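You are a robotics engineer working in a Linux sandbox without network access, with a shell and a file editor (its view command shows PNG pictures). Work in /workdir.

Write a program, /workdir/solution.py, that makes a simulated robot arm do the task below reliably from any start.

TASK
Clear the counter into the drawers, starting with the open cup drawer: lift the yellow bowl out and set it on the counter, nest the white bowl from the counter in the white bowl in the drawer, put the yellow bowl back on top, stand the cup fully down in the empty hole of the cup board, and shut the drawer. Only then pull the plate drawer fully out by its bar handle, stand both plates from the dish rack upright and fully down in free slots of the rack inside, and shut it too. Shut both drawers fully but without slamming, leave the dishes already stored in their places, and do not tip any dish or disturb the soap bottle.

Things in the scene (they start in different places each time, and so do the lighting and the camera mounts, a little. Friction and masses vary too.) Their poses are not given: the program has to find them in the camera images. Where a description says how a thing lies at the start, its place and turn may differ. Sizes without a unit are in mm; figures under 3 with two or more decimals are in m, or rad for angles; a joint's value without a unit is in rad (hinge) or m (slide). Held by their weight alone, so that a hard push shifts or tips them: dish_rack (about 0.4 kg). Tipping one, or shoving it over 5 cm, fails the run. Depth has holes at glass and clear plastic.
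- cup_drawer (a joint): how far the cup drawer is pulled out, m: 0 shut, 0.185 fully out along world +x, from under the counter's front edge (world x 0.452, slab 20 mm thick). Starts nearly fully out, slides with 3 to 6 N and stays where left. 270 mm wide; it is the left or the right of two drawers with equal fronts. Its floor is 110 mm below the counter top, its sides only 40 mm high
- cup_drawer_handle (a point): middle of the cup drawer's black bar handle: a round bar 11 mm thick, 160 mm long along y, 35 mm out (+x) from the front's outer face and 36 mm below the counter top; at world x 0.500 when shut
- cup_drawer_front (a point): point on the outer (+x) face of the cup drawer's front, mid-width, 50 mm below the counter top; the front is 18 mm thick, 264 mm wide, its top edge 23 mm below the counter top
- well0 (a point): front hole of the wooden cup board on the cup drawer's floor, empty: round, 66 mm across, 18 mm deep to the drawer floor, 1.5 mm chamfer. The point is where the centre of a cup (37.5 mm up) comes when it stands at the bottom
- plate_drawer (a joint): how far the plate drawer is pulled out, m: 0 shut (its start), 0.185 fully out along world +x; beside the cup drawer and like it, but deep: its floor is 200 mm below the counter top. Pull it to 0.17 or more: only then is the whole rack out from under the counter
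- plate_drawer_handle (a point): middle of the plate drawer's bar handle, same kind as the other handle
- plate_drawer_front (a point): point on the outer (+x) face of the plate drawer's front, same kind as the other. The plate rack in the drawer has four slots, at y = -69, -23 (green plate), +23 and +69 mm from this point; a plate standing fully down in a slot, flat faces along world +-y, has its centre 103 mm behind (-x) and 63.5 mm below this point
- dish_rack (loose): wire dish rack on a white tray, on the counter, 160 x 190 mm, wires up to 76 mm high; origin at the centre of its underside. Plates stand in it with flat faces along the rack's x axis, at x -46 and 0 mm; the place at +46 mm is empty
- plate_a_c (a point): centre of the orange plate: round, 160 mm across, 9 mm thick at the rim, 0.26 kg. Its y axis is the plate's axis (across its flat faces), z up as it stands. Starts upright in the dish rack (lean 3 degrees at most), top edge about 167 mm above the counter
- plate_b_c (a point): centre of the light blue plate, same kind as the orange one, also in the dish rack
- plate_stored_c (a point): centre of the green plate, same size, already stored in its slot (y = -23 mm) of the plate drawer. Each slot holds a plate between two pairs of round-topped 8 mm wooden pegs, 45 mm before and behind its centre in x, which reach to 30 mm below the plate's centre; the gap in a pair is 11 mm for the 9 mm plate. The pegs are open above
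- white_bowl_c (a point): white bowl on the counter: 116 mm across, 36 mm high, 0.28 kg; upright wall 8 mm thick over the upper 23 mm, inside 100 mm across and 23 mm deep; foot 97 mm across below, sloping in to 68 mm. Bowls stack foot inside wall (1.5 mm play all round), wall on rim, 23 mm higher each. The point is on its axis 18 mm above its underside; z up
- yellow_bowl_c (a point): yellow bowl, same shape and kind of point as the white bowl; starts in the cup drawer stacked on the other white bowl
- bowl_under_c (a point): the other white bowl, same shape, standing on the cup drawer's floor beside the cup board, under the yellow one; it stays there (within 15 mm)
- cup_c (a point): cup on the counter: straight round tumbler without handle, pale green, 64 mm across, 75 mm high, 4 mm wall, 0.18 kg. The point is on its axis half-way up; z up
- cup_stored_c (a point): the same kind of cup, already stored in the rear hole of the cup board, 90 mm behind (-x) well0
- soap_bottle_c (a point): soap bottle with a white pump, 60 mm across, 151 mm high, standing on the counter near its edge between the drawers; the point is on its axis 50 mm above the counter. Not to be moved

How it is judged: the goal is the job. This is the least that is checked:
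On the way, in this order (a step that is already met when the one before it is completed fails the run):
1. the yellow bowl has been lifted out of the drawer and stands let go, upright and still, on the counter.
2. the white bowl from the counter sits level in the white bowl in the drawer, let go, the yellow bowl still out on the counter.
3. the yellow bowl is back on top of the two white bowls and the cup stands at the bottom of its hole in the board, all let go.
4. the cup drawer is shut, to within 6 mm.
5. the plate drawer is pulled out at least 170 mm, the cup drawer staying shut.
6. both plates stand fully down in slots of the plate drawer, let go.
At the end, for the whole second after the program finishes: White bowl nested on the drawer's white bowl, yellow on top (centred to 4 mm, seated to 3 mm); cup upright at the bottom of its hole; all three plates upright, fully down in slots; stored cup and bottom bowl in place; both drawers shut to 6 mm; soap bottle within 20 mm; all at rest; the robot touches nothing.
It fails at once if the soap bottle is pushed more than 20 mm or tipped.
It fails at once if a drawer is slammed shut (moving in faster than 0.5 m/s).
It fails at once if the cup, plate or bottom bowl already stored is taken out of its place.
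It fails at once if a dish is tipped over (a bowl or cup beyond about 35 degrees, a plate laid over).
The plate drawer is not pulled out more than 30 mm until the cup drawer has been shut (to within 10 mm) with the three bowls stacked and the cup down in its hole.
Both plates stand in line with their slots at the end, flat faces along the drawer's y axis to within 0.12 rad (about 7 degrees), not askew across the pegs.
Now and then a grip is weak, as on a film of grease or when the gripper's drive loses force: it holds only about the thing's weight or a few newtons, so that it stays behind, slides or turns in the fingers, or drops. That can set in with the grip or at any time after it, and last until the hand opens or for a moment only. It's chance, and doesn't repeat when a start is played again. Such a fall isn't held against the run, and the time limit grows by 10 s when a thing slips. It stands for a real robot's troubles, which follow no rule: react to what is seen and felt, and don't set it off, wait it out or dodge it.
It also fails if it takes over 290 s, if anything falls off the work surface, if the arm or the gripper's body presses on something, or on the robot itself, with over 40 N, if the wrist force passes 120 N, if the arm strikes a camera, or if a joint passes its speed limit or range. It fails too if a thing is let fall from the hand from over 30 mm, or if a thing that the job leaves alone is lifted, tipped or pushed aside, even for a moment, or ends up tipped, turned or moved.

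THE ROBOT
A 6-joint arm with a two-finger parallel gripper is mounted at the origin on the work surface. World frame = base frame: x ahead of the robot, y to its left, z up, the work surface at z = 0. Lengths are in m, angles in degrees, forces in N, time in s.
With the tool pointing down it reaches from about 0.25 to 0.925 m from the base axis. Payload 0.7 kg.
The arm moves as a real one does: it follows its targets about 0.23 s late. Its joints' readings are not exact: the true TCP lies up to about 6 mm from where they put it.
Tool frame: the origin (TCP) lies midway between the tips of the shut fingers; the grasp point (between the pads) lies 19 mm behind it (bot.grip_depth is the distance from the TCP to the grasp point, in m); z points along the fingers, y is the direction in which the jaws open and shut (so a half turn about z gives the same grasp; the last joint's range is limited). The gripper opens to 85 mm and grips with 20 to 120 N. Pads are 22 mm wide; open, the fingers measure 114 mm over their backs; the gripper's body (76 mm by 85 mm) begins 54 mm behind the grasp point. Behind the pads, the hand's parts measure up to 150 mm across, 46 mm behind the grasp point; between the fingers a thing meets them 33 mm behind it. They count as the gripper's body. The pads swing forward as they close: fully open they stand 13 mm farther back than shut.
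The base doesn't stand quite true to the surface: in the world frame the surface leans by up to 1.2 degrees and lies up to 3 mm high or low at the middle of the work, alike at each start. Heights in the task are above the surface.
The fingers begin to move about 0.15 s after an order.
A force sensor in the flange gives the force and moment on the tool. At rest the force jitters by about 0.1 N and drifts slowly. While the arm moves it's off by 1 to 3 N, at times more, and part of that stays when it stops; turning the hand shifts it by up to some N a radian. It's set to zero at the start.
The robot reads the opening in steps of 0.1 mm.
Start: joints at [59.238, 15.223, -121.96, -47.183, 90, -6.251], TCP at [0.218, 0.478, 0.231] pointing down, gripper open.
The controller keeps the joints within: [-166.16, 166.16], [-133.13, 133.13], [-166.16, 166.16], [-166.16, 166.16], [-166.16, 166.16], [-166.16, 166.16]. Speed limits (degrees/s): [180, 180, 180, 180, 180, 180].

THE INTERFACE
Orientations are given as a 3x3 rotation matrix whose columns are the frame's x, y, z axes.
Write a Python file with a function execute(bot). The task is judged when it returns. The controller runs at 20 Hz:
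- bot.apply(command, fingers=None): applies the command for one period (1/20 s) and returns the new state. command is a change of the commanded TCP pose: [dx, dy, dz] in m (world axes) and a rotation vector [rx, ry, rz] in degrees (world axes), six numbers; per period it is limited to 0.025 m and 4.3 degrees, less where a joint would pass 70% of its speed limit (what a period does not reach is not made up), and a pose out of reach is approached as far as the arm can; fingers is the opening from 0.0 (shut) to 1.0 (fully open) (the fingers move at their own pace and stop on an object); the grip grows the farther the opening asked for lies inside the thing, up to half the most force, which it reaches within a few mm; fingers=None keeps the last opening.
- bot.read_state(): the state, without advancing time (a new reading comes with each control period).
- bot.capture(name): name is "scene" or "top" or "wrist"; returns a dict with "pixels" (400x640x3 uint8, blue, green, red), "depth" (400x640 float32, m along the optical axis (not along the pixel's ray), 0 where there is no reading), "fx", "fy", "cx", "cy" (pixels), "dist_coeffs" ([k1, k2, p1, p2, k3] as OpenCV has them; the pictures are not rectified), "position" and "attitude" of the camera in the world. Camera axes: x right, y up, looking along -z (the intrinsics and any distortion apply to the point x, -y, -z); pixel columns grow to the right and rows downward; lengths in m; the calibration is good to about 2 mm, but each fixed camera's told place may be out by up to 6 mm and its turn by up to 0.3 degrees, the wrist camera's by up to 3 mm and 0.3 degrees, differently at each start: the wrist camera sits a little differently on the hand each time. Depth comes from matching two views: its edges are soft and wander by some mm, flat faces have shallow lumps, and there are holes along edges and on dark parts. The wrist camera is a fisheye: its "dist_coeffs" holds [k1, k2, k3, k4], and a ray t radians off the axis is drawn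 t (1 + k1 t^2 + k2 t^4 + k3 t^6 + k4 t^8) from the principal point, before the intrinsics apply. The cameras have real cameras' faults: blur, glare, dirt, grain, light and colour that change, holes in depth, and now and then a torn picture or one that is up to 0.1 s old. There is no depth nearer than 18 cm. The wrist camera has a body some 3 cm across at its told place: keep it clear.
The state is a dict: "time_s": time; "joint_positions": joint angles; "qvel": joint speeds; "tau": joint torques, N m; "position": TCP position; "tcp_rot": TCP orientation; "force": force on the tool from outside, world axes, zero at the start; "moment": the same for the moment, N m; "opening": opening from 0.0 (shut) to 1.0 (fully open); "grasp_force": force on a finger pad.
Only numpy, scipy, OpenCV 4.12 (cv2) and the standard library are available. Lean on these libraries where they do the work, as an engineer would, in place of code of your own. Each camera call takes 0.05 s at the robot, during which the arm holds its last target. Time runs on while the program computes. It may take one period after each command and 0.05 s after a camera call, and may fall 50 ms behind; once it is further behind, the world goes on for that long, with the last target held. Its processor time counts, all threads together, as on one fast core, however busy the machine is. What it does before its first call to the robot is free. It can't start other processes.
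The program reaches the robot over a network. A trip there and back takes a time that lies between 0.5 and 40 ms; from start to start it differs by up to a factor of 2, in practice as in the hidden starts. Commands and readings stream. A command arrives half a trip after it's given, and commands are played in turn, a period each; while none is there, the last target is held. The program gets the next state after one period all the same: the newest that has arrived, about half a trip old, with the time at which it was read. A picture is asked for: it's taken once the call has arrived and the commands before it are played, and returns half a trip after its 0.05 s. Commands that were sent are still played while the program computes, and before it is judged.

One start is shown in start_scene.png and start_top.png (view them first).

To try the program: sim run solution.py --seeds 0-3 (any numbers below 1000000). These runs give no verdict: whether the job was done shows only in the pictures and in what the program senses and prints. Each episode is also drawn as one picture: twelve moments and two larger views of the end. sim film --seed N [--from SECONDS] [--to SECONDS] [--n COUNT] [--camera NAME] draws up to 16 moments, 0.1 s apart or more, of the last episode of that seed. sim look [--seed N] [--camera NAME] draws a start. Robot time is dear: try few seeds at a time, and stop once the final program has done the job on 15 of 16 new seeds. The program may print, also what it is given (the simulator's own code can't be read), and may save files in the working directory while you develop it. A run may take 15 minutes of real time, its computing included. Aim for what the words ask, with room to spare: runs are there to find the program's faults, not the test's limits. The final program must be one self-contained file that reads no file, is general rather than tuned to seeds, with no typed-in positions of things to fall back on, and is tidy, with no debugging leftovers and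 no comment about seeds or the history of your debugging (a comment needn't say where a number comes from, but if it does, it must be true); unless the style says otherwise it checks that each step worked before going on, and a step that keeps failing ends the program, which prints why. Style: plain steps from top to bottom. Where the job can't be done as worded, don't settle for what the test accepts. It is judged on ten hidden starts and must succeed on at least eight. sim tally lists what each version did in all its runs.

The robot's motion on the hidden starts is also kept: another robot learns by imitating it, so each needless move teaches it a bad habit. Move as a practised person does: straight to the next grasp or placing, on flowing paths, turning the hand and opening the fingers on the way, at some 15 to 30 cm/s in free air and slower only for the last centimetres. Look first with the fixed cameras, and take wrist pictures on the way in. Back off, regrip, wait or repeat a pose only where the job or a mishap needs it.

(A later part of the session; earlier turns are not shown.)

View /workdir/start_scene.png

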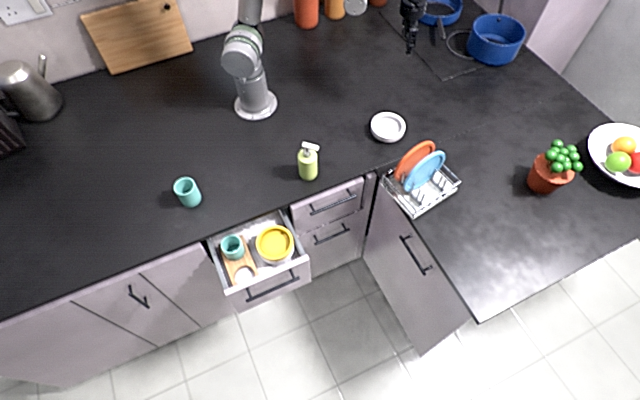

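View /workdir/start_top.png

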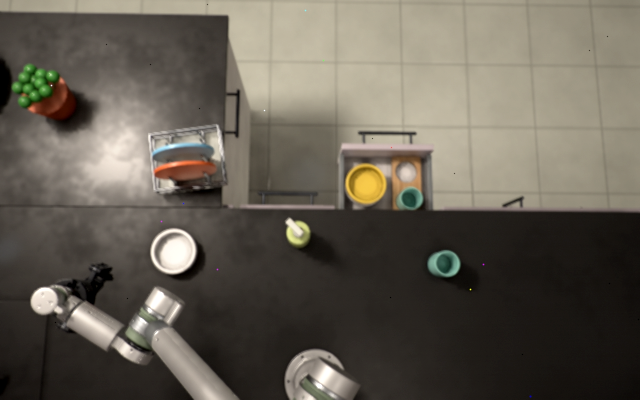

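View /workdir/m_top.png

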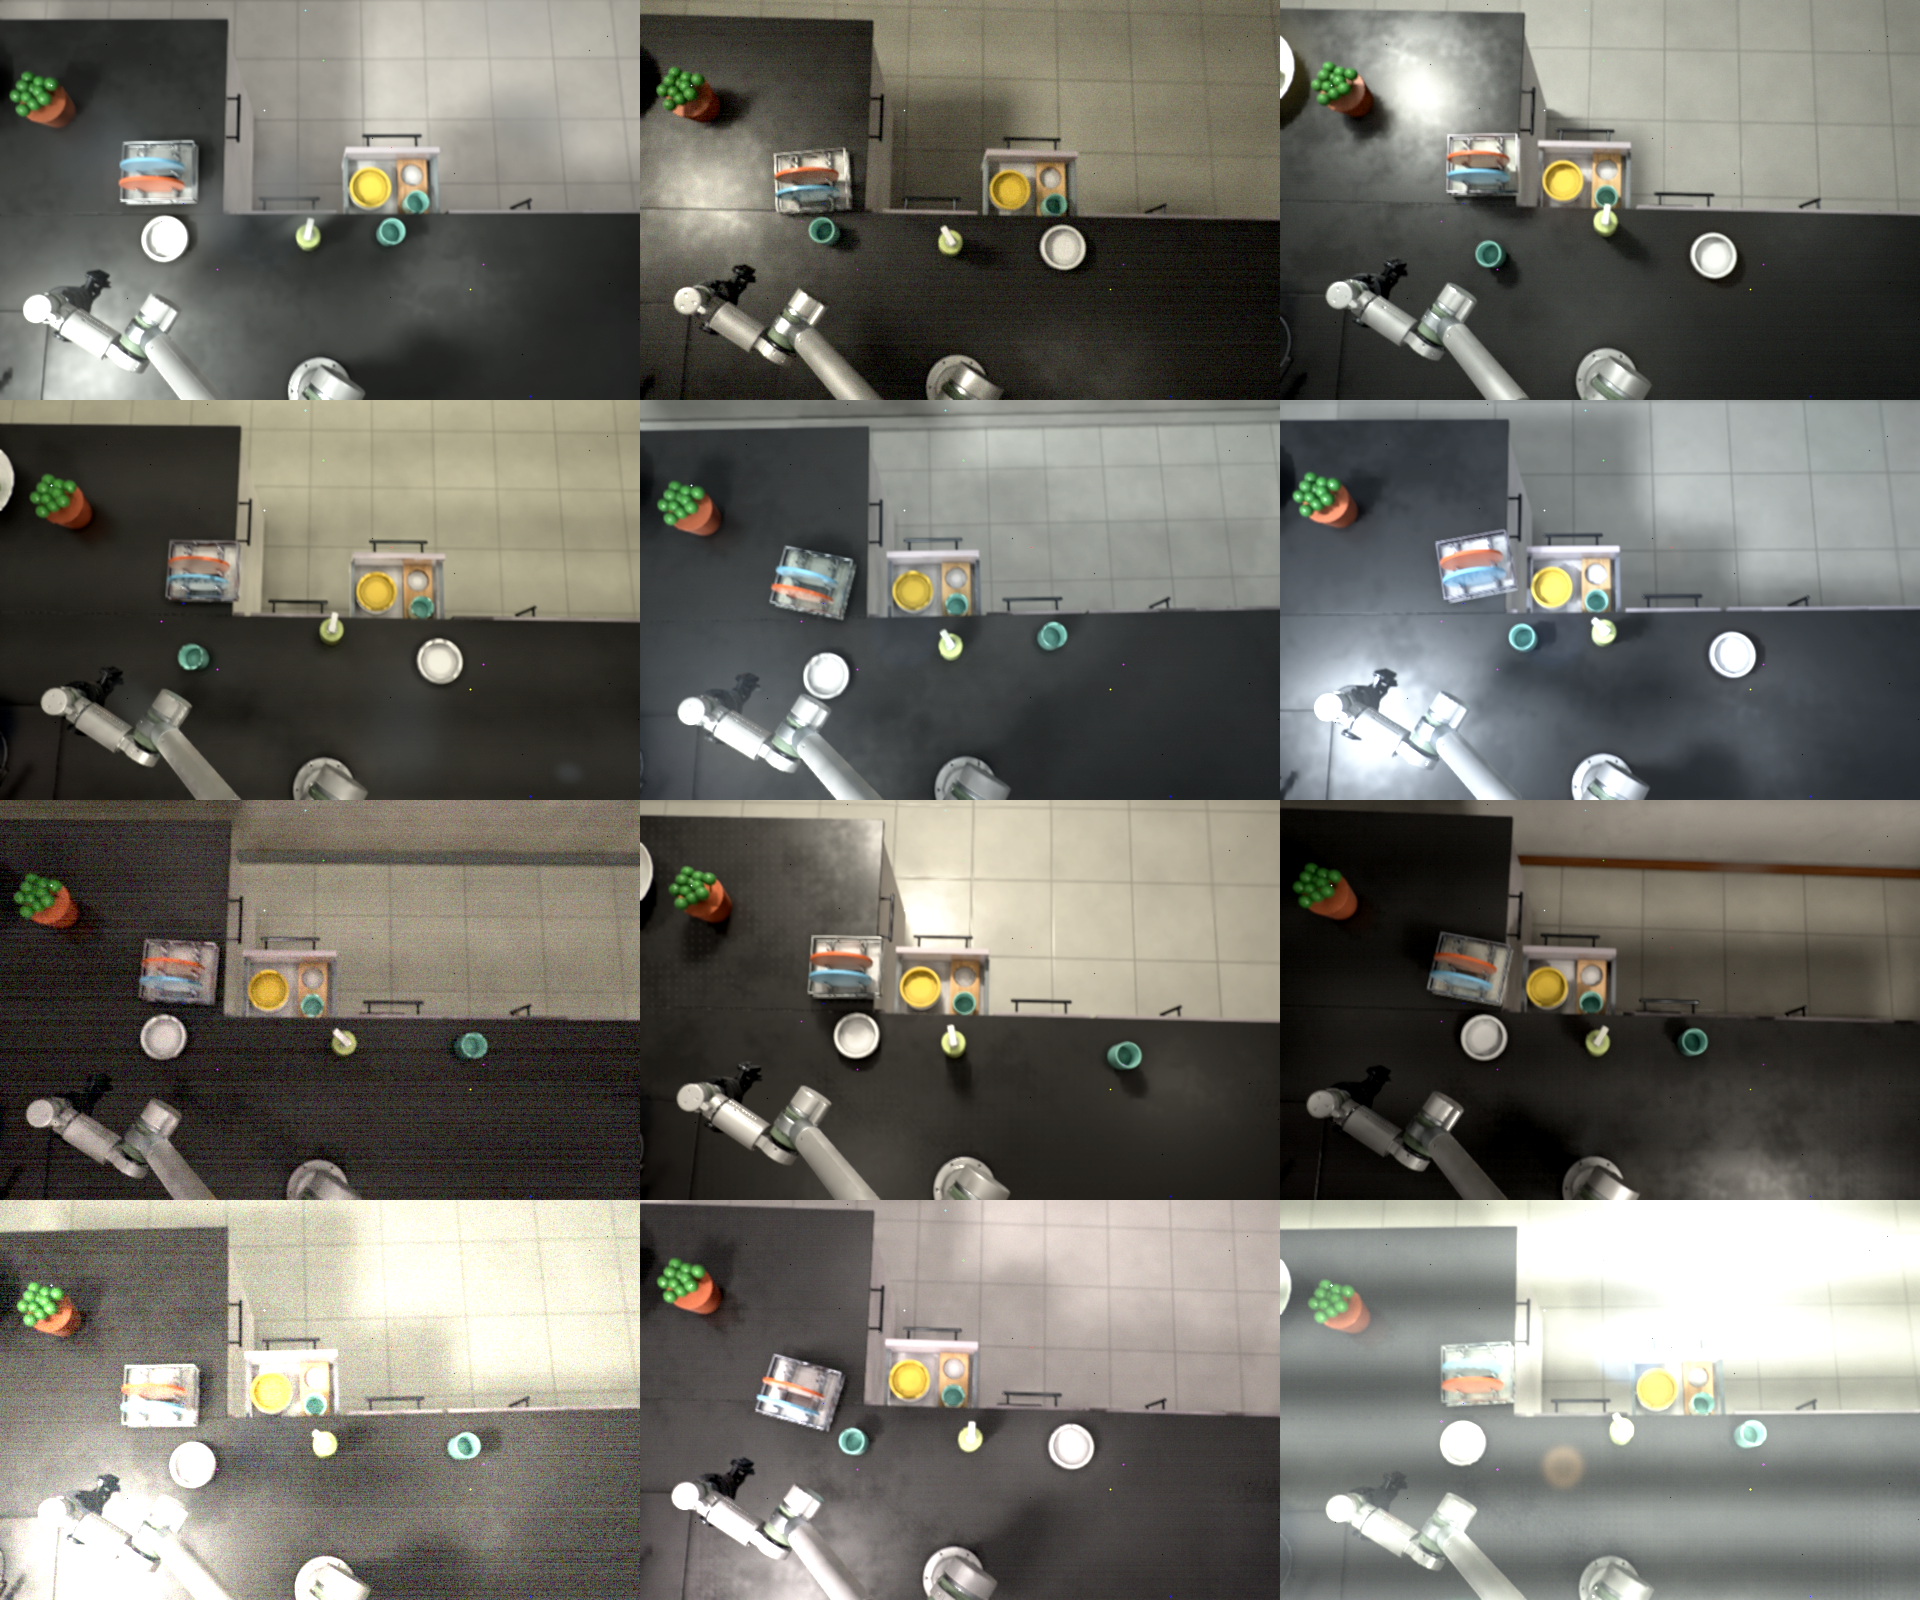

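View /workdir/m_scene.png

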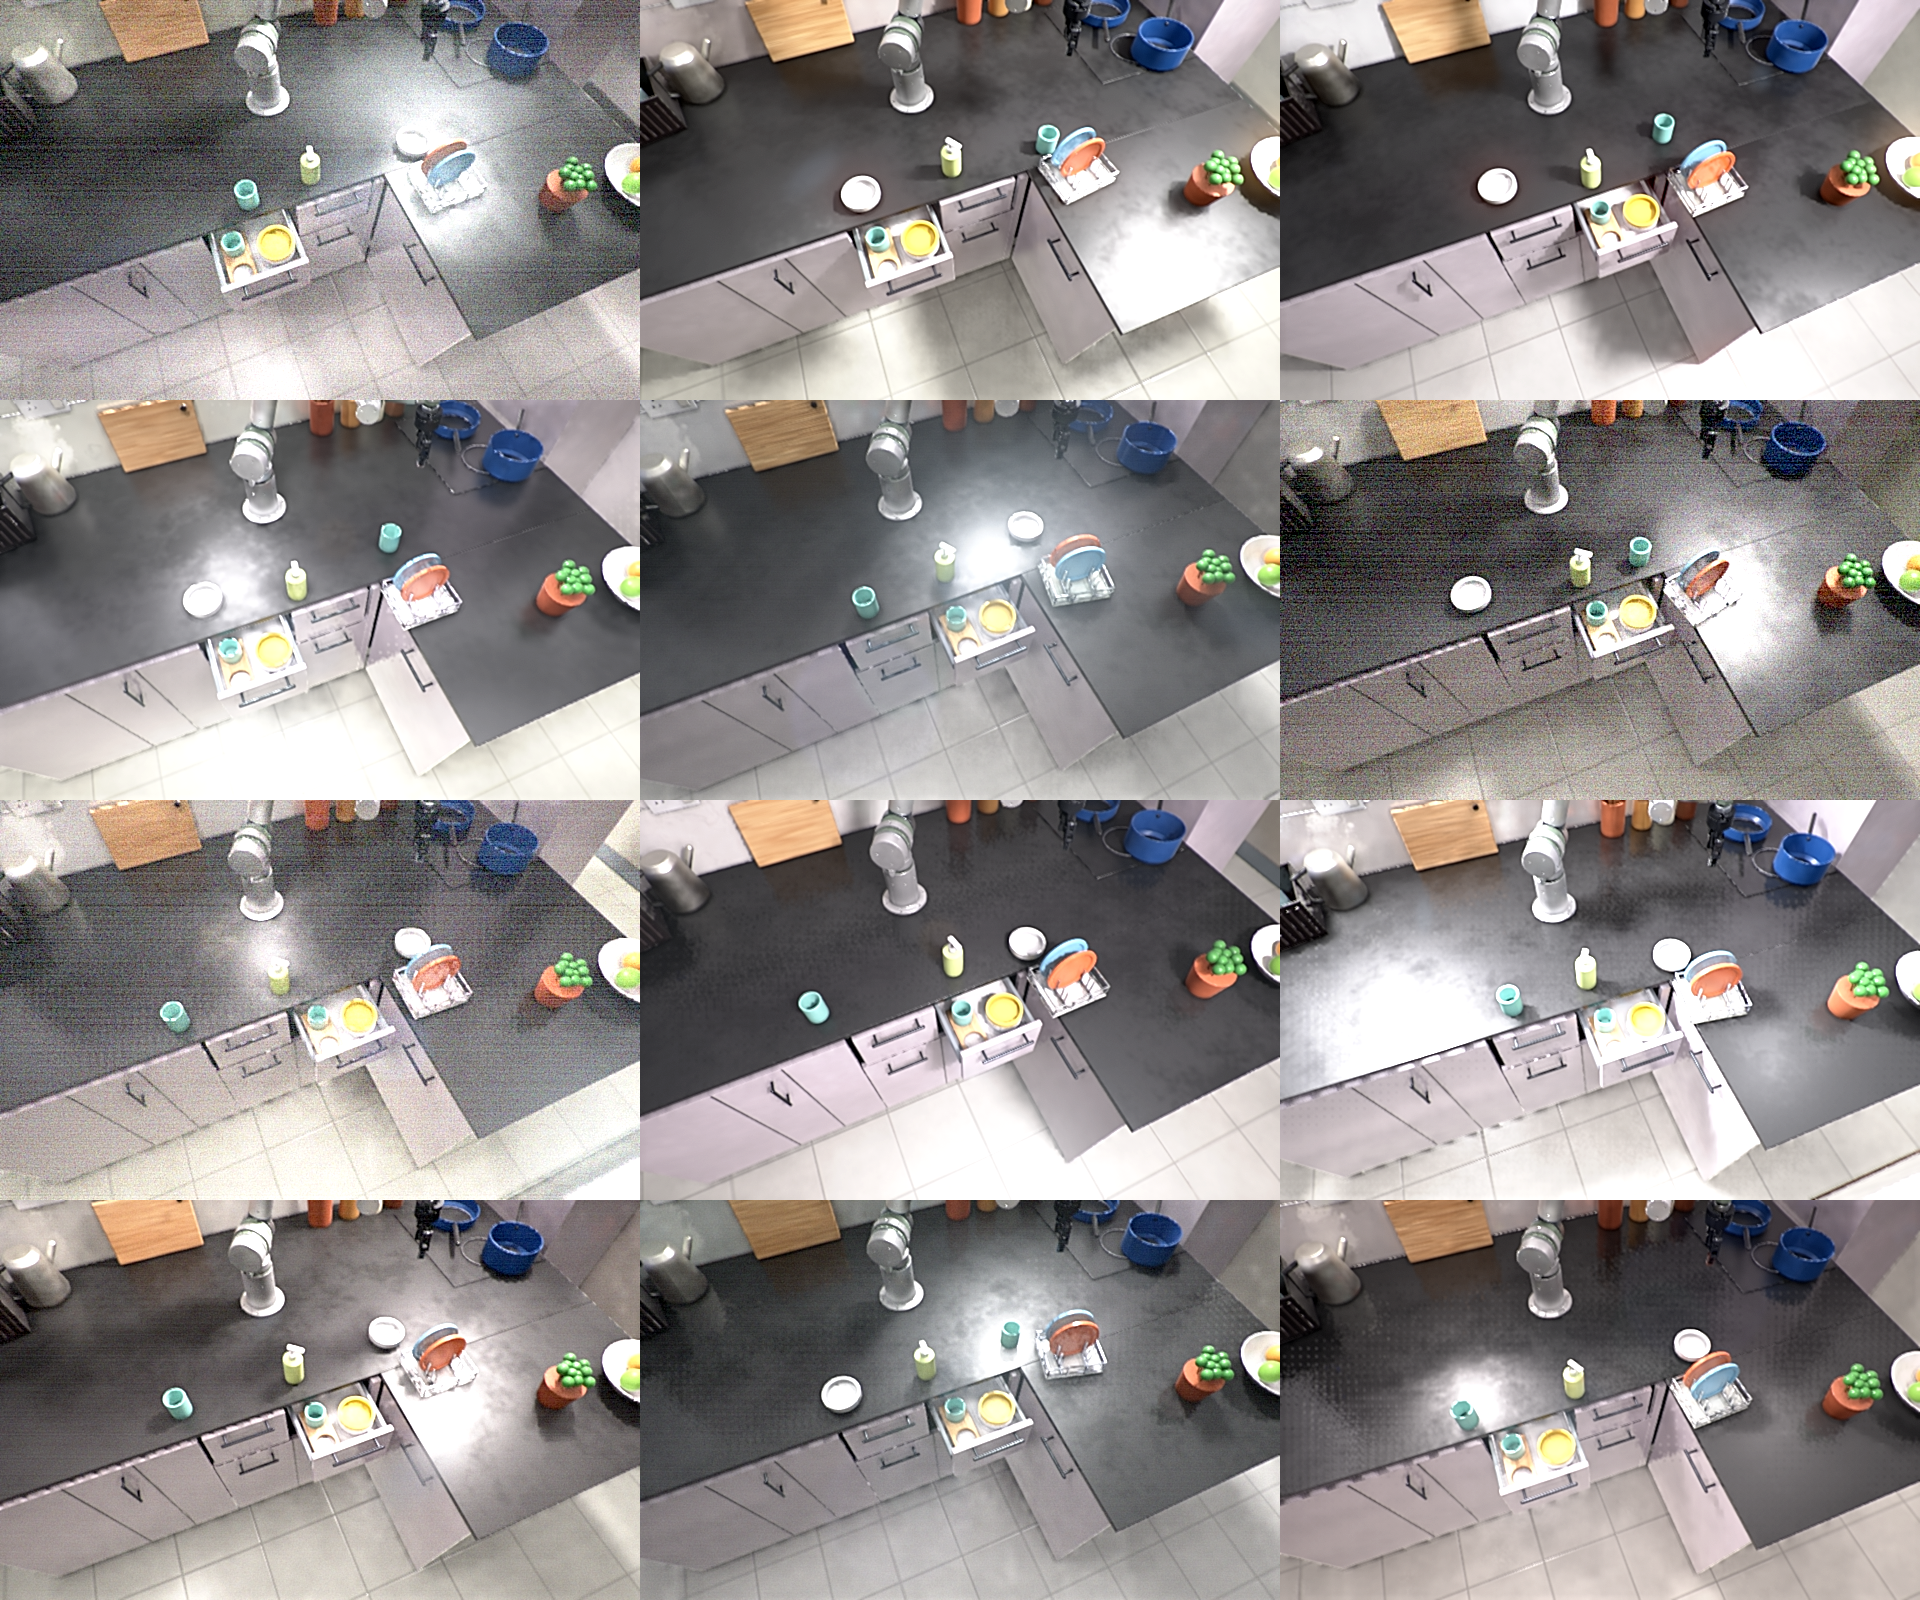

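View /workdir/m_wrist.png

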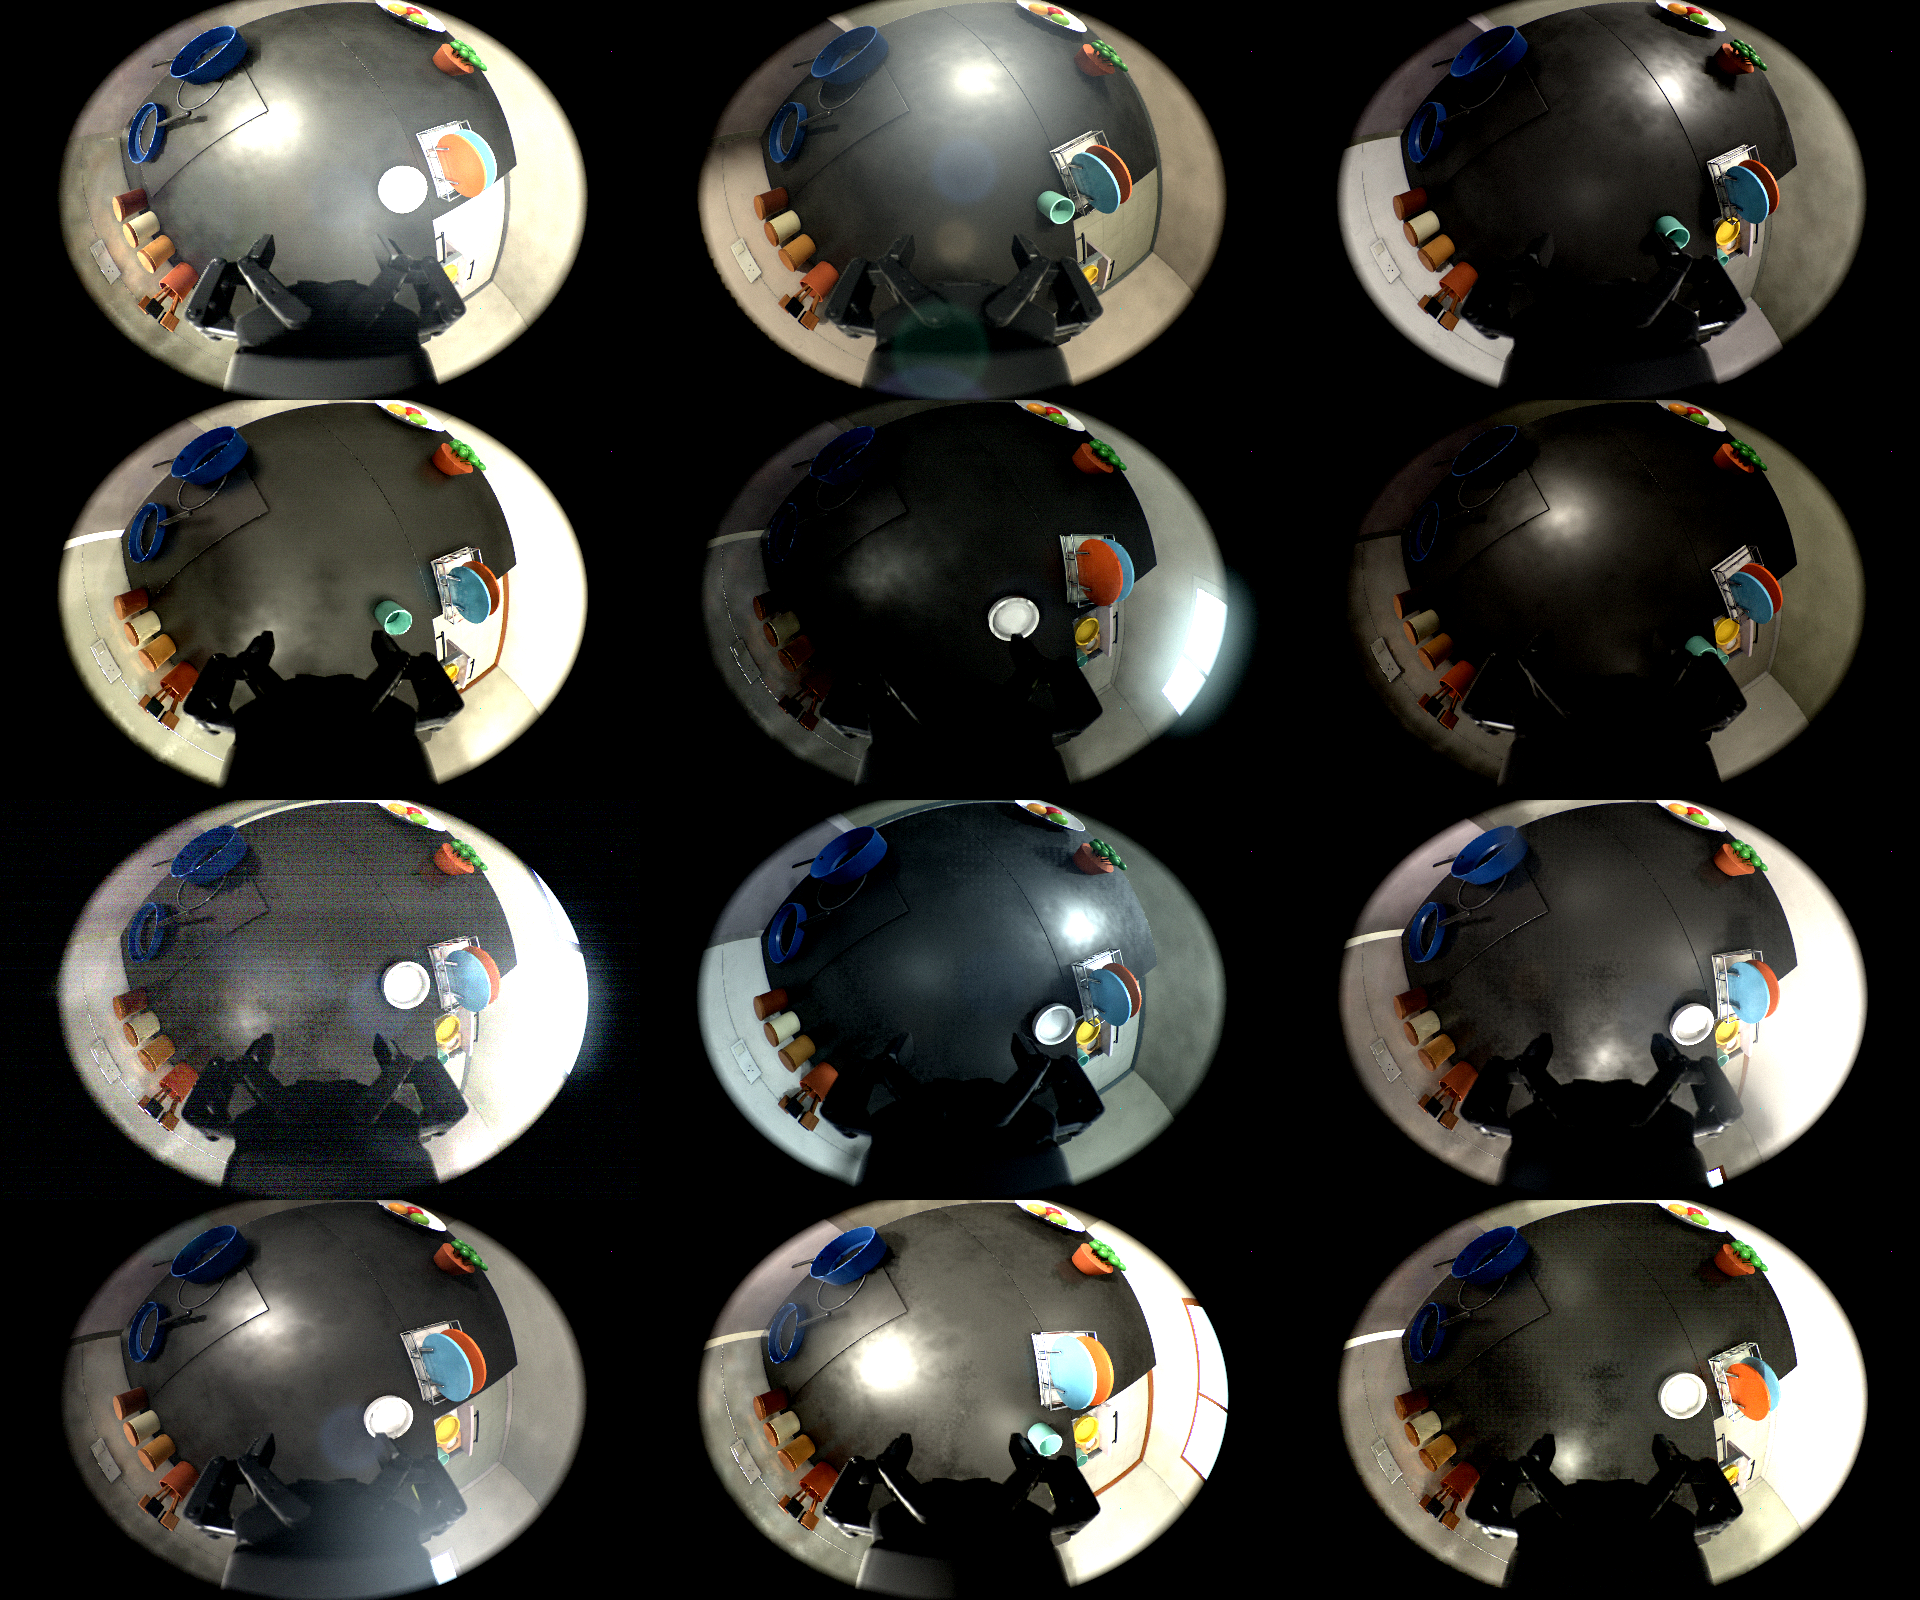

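```bash
cd /workdir; cat > u.py <<'E'
import pickle,cv2,numpy as np
np.set_printoptions(precision=4,suppress=True,linewidth=170)
def rays(c):
    u,v=np.meshgrid(np.arange(640.),np.arange(400.))
    K=np.array([[c['fx'],0,c['cx']],[0,c['fy'],c['cy']],[0,0,1]])
    p=np.stack([u,v],-1).reshape(-1,1,2)
    D=np.array(c['dist_coeffs'])
    n=cv2.fisheye.undistortPoints(p,K,D) if len(D)==4 else cv2.undistortPoints(p,K,D)
    n=n.reshape(400,640,2)
    return np.dstack([n[...,0],-n[...,1],-np.ones((400,640))])
def cloud(c):
    P=(rays(c)*c['depth'][...,None])@np.array(c['attitude']).T+c['position']
    P[c['depth']<=0]=np.nan
    return P
def hmap(P,x0=.15,x1=.75,y0=-.5,y1=.6,r=.002,z0=-.15,z1=.18):
    P=P.reshape(-1,3);P=P[np.isfinite(P[:,0])]
    H=np.full((int((x1-x0)/r),int((y1-y0)/r)),-9.)
    i=((x1-P[:,0])/r).astype(int);j=((y1-P[:,1])/r).astype(int)
    ok=(i>=0)&(j>=0)&(i<H.shape[0])&(j<H.shape[1])
    np.maximum.at(H,(i[ok],j[ok]),P[ok,2])
    im=cv2.applyColorMap(np.clip((H-z0)/(z1-z0)*255,0,255).astype(np.uint8),cv2.COLORMAP_TURBO);im[H<-8]=0
    return im
def zim(P,z0=-.15,z1=.18):
    z=P[...,2];im=cv2.applyColorMap(np.clip(np.nan_to_num((z-z0)/(z1-z0)*255),0,255).astype(np.uint8),cv2.COLORMAP_TURBO);im[~np.isfinite(z)]=0
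    return im
E
cat > a.py <<'E'
from u import *
rows=[]
for i in [0,5,6,11]:
    d=pickle.load(open(f'data/p{i}.pkl','rb'))
    rows.append(np.hstack([zim(cloud(d[n][0])) for n in ['top','scene','wrist']]))
cv2.imwrite('a.png',np.vstack(rows))
for i in range(12):
    d=pickle.load(open(f'data/p{i}.pkl','rb'))
    for n in ['top','scene','wrist']:
        P=cloud(d[n][0]).reshape(-1,3)
        P=P[(P[:,0]>.1)&(P[:,0]<.43)&(abs(P[:,1])<.55)&(abs(P[:,2])<.03)]
        for k in range(4):
            A=np.c_[P[:,0]-.4,P[:,1],np.ones(len(P))];w=np.linalg.lstsq(A,P[:,2],rcond=None)[0];e=P[:,2]-A@w;P=P[abs(e)<2.5*e.std()]
        print(n,w,len(P),round(e.std(),4),end=' | ')
    print()
s=d['state'];c=d['wrist'][0]
print(s['tcp_rot'].T@(c['position']-s['position']));print(s['tcp_rot'].T@c['attitude'])
E
python3 a.py
```

View /workdir/a.png

```text
top [ 0.0017 -0.009   0.0008] 46313 0.0033 | scene [-0.0028 -0.0071  0.0078] 22483 0.0034 | wrist [-0.0064 -0.0207 -0.    ] 9923 0.0014 | 
top [ 0.0044 -0.0106  0.0041] 41311 0.0034 | scene [ 0.0022 -0.0069 -0.0021] 21184 0.0034 | wrist [ 0.     -0.0219  0.0008] 10566 0.0013 | 
top [ 0.0016 -0.0138  0.0024] 43913 0.0034 | scene [ 0.0031 -0.0123 -0.0034] 21554 0.0035 | wrist [-0.0047 -0.0222  0.0018] 8960 0.0013 | 
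top [ 0.0018 -0.0099 -0.0028] 43789 0.0034 | scene [-0.0031 -0.0123  0.0092] 21846 0.0033 | wrist [-0.0042 -0.0206 -0.0032] 9367 0.0014 | 
top [ 0.0013 -0.0067 -0.0049] 44077 0.0035 | scene [ 0.0017 -0.0097 -0.0056] 22266 0.0033 | wrist [ 0.0111 -0.0559  0.0186] 8353 0.0035 | 
top [ 0.0015 -0.01   -0.0019] 44715 0.0034 | scene [-0.0006 -0.0136  0.0033] 22084 0.0034 | wrist [-0.0024 -0.0215 -0.0015] 8542 0.0013 | 
top [ 0.0023 -0.0133  0.0001] 44919 0.0034 | scene [ 0.0051 -0.0085  0.0029] 22366 0.0034 | wrist [-0.0045 -0.0218  0.0026] 9742 0.0013 | 
top [ 0.0061 -0.0111 -0.0013] 45213 0.0033 | scene [-0.0002 -0.0101  0.0076] 23006 0.0032 | wrist [-0.0029 -0.0242  0.0017] 10052 0.0013 | 
top [ 0.0039 -0.0119  0.005 ] 41711 0.0034 | scene [ 0.0069 -0.0141 -0.0053] 21298 0.0033 | wrist [-0.0007 -0.0225  0.0017] 9987 0.0013 | 
top [ 0.0043 -0.0119 -0.0021] 43710 0.0035 | scene [ 0.0048 -0.0067 -0.0005] 21812 0.0033 | wrist [-0.0004 -0.0193 -0.0002] 9454 0.0014 | 
top [ 0.0041 -0.0069 -0.    ] 43207 0.0035 | scene [ 0.0066 -0.008  -0.0024] 21146 0.0035 | wrist [-0.0048 -0.0213 -0.0025] 10247 0.0013 | 
top [ 0.     -0.0112 -0.0028] 43909 0.0034 | scene [ 0.0012 -0.0115  0.003 ] 21904 0.0033 | wrist [ 0.0014 -0.0241  0.0005] 9856 0.0014 | 
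[ 0.0817 -0.0024 -0.1422]
[[-0.0003  0.9491  0.3151]
 [ 1.      0.0001  0.0005]
 [ 0.0005  0.3151 -0.9491]]
```

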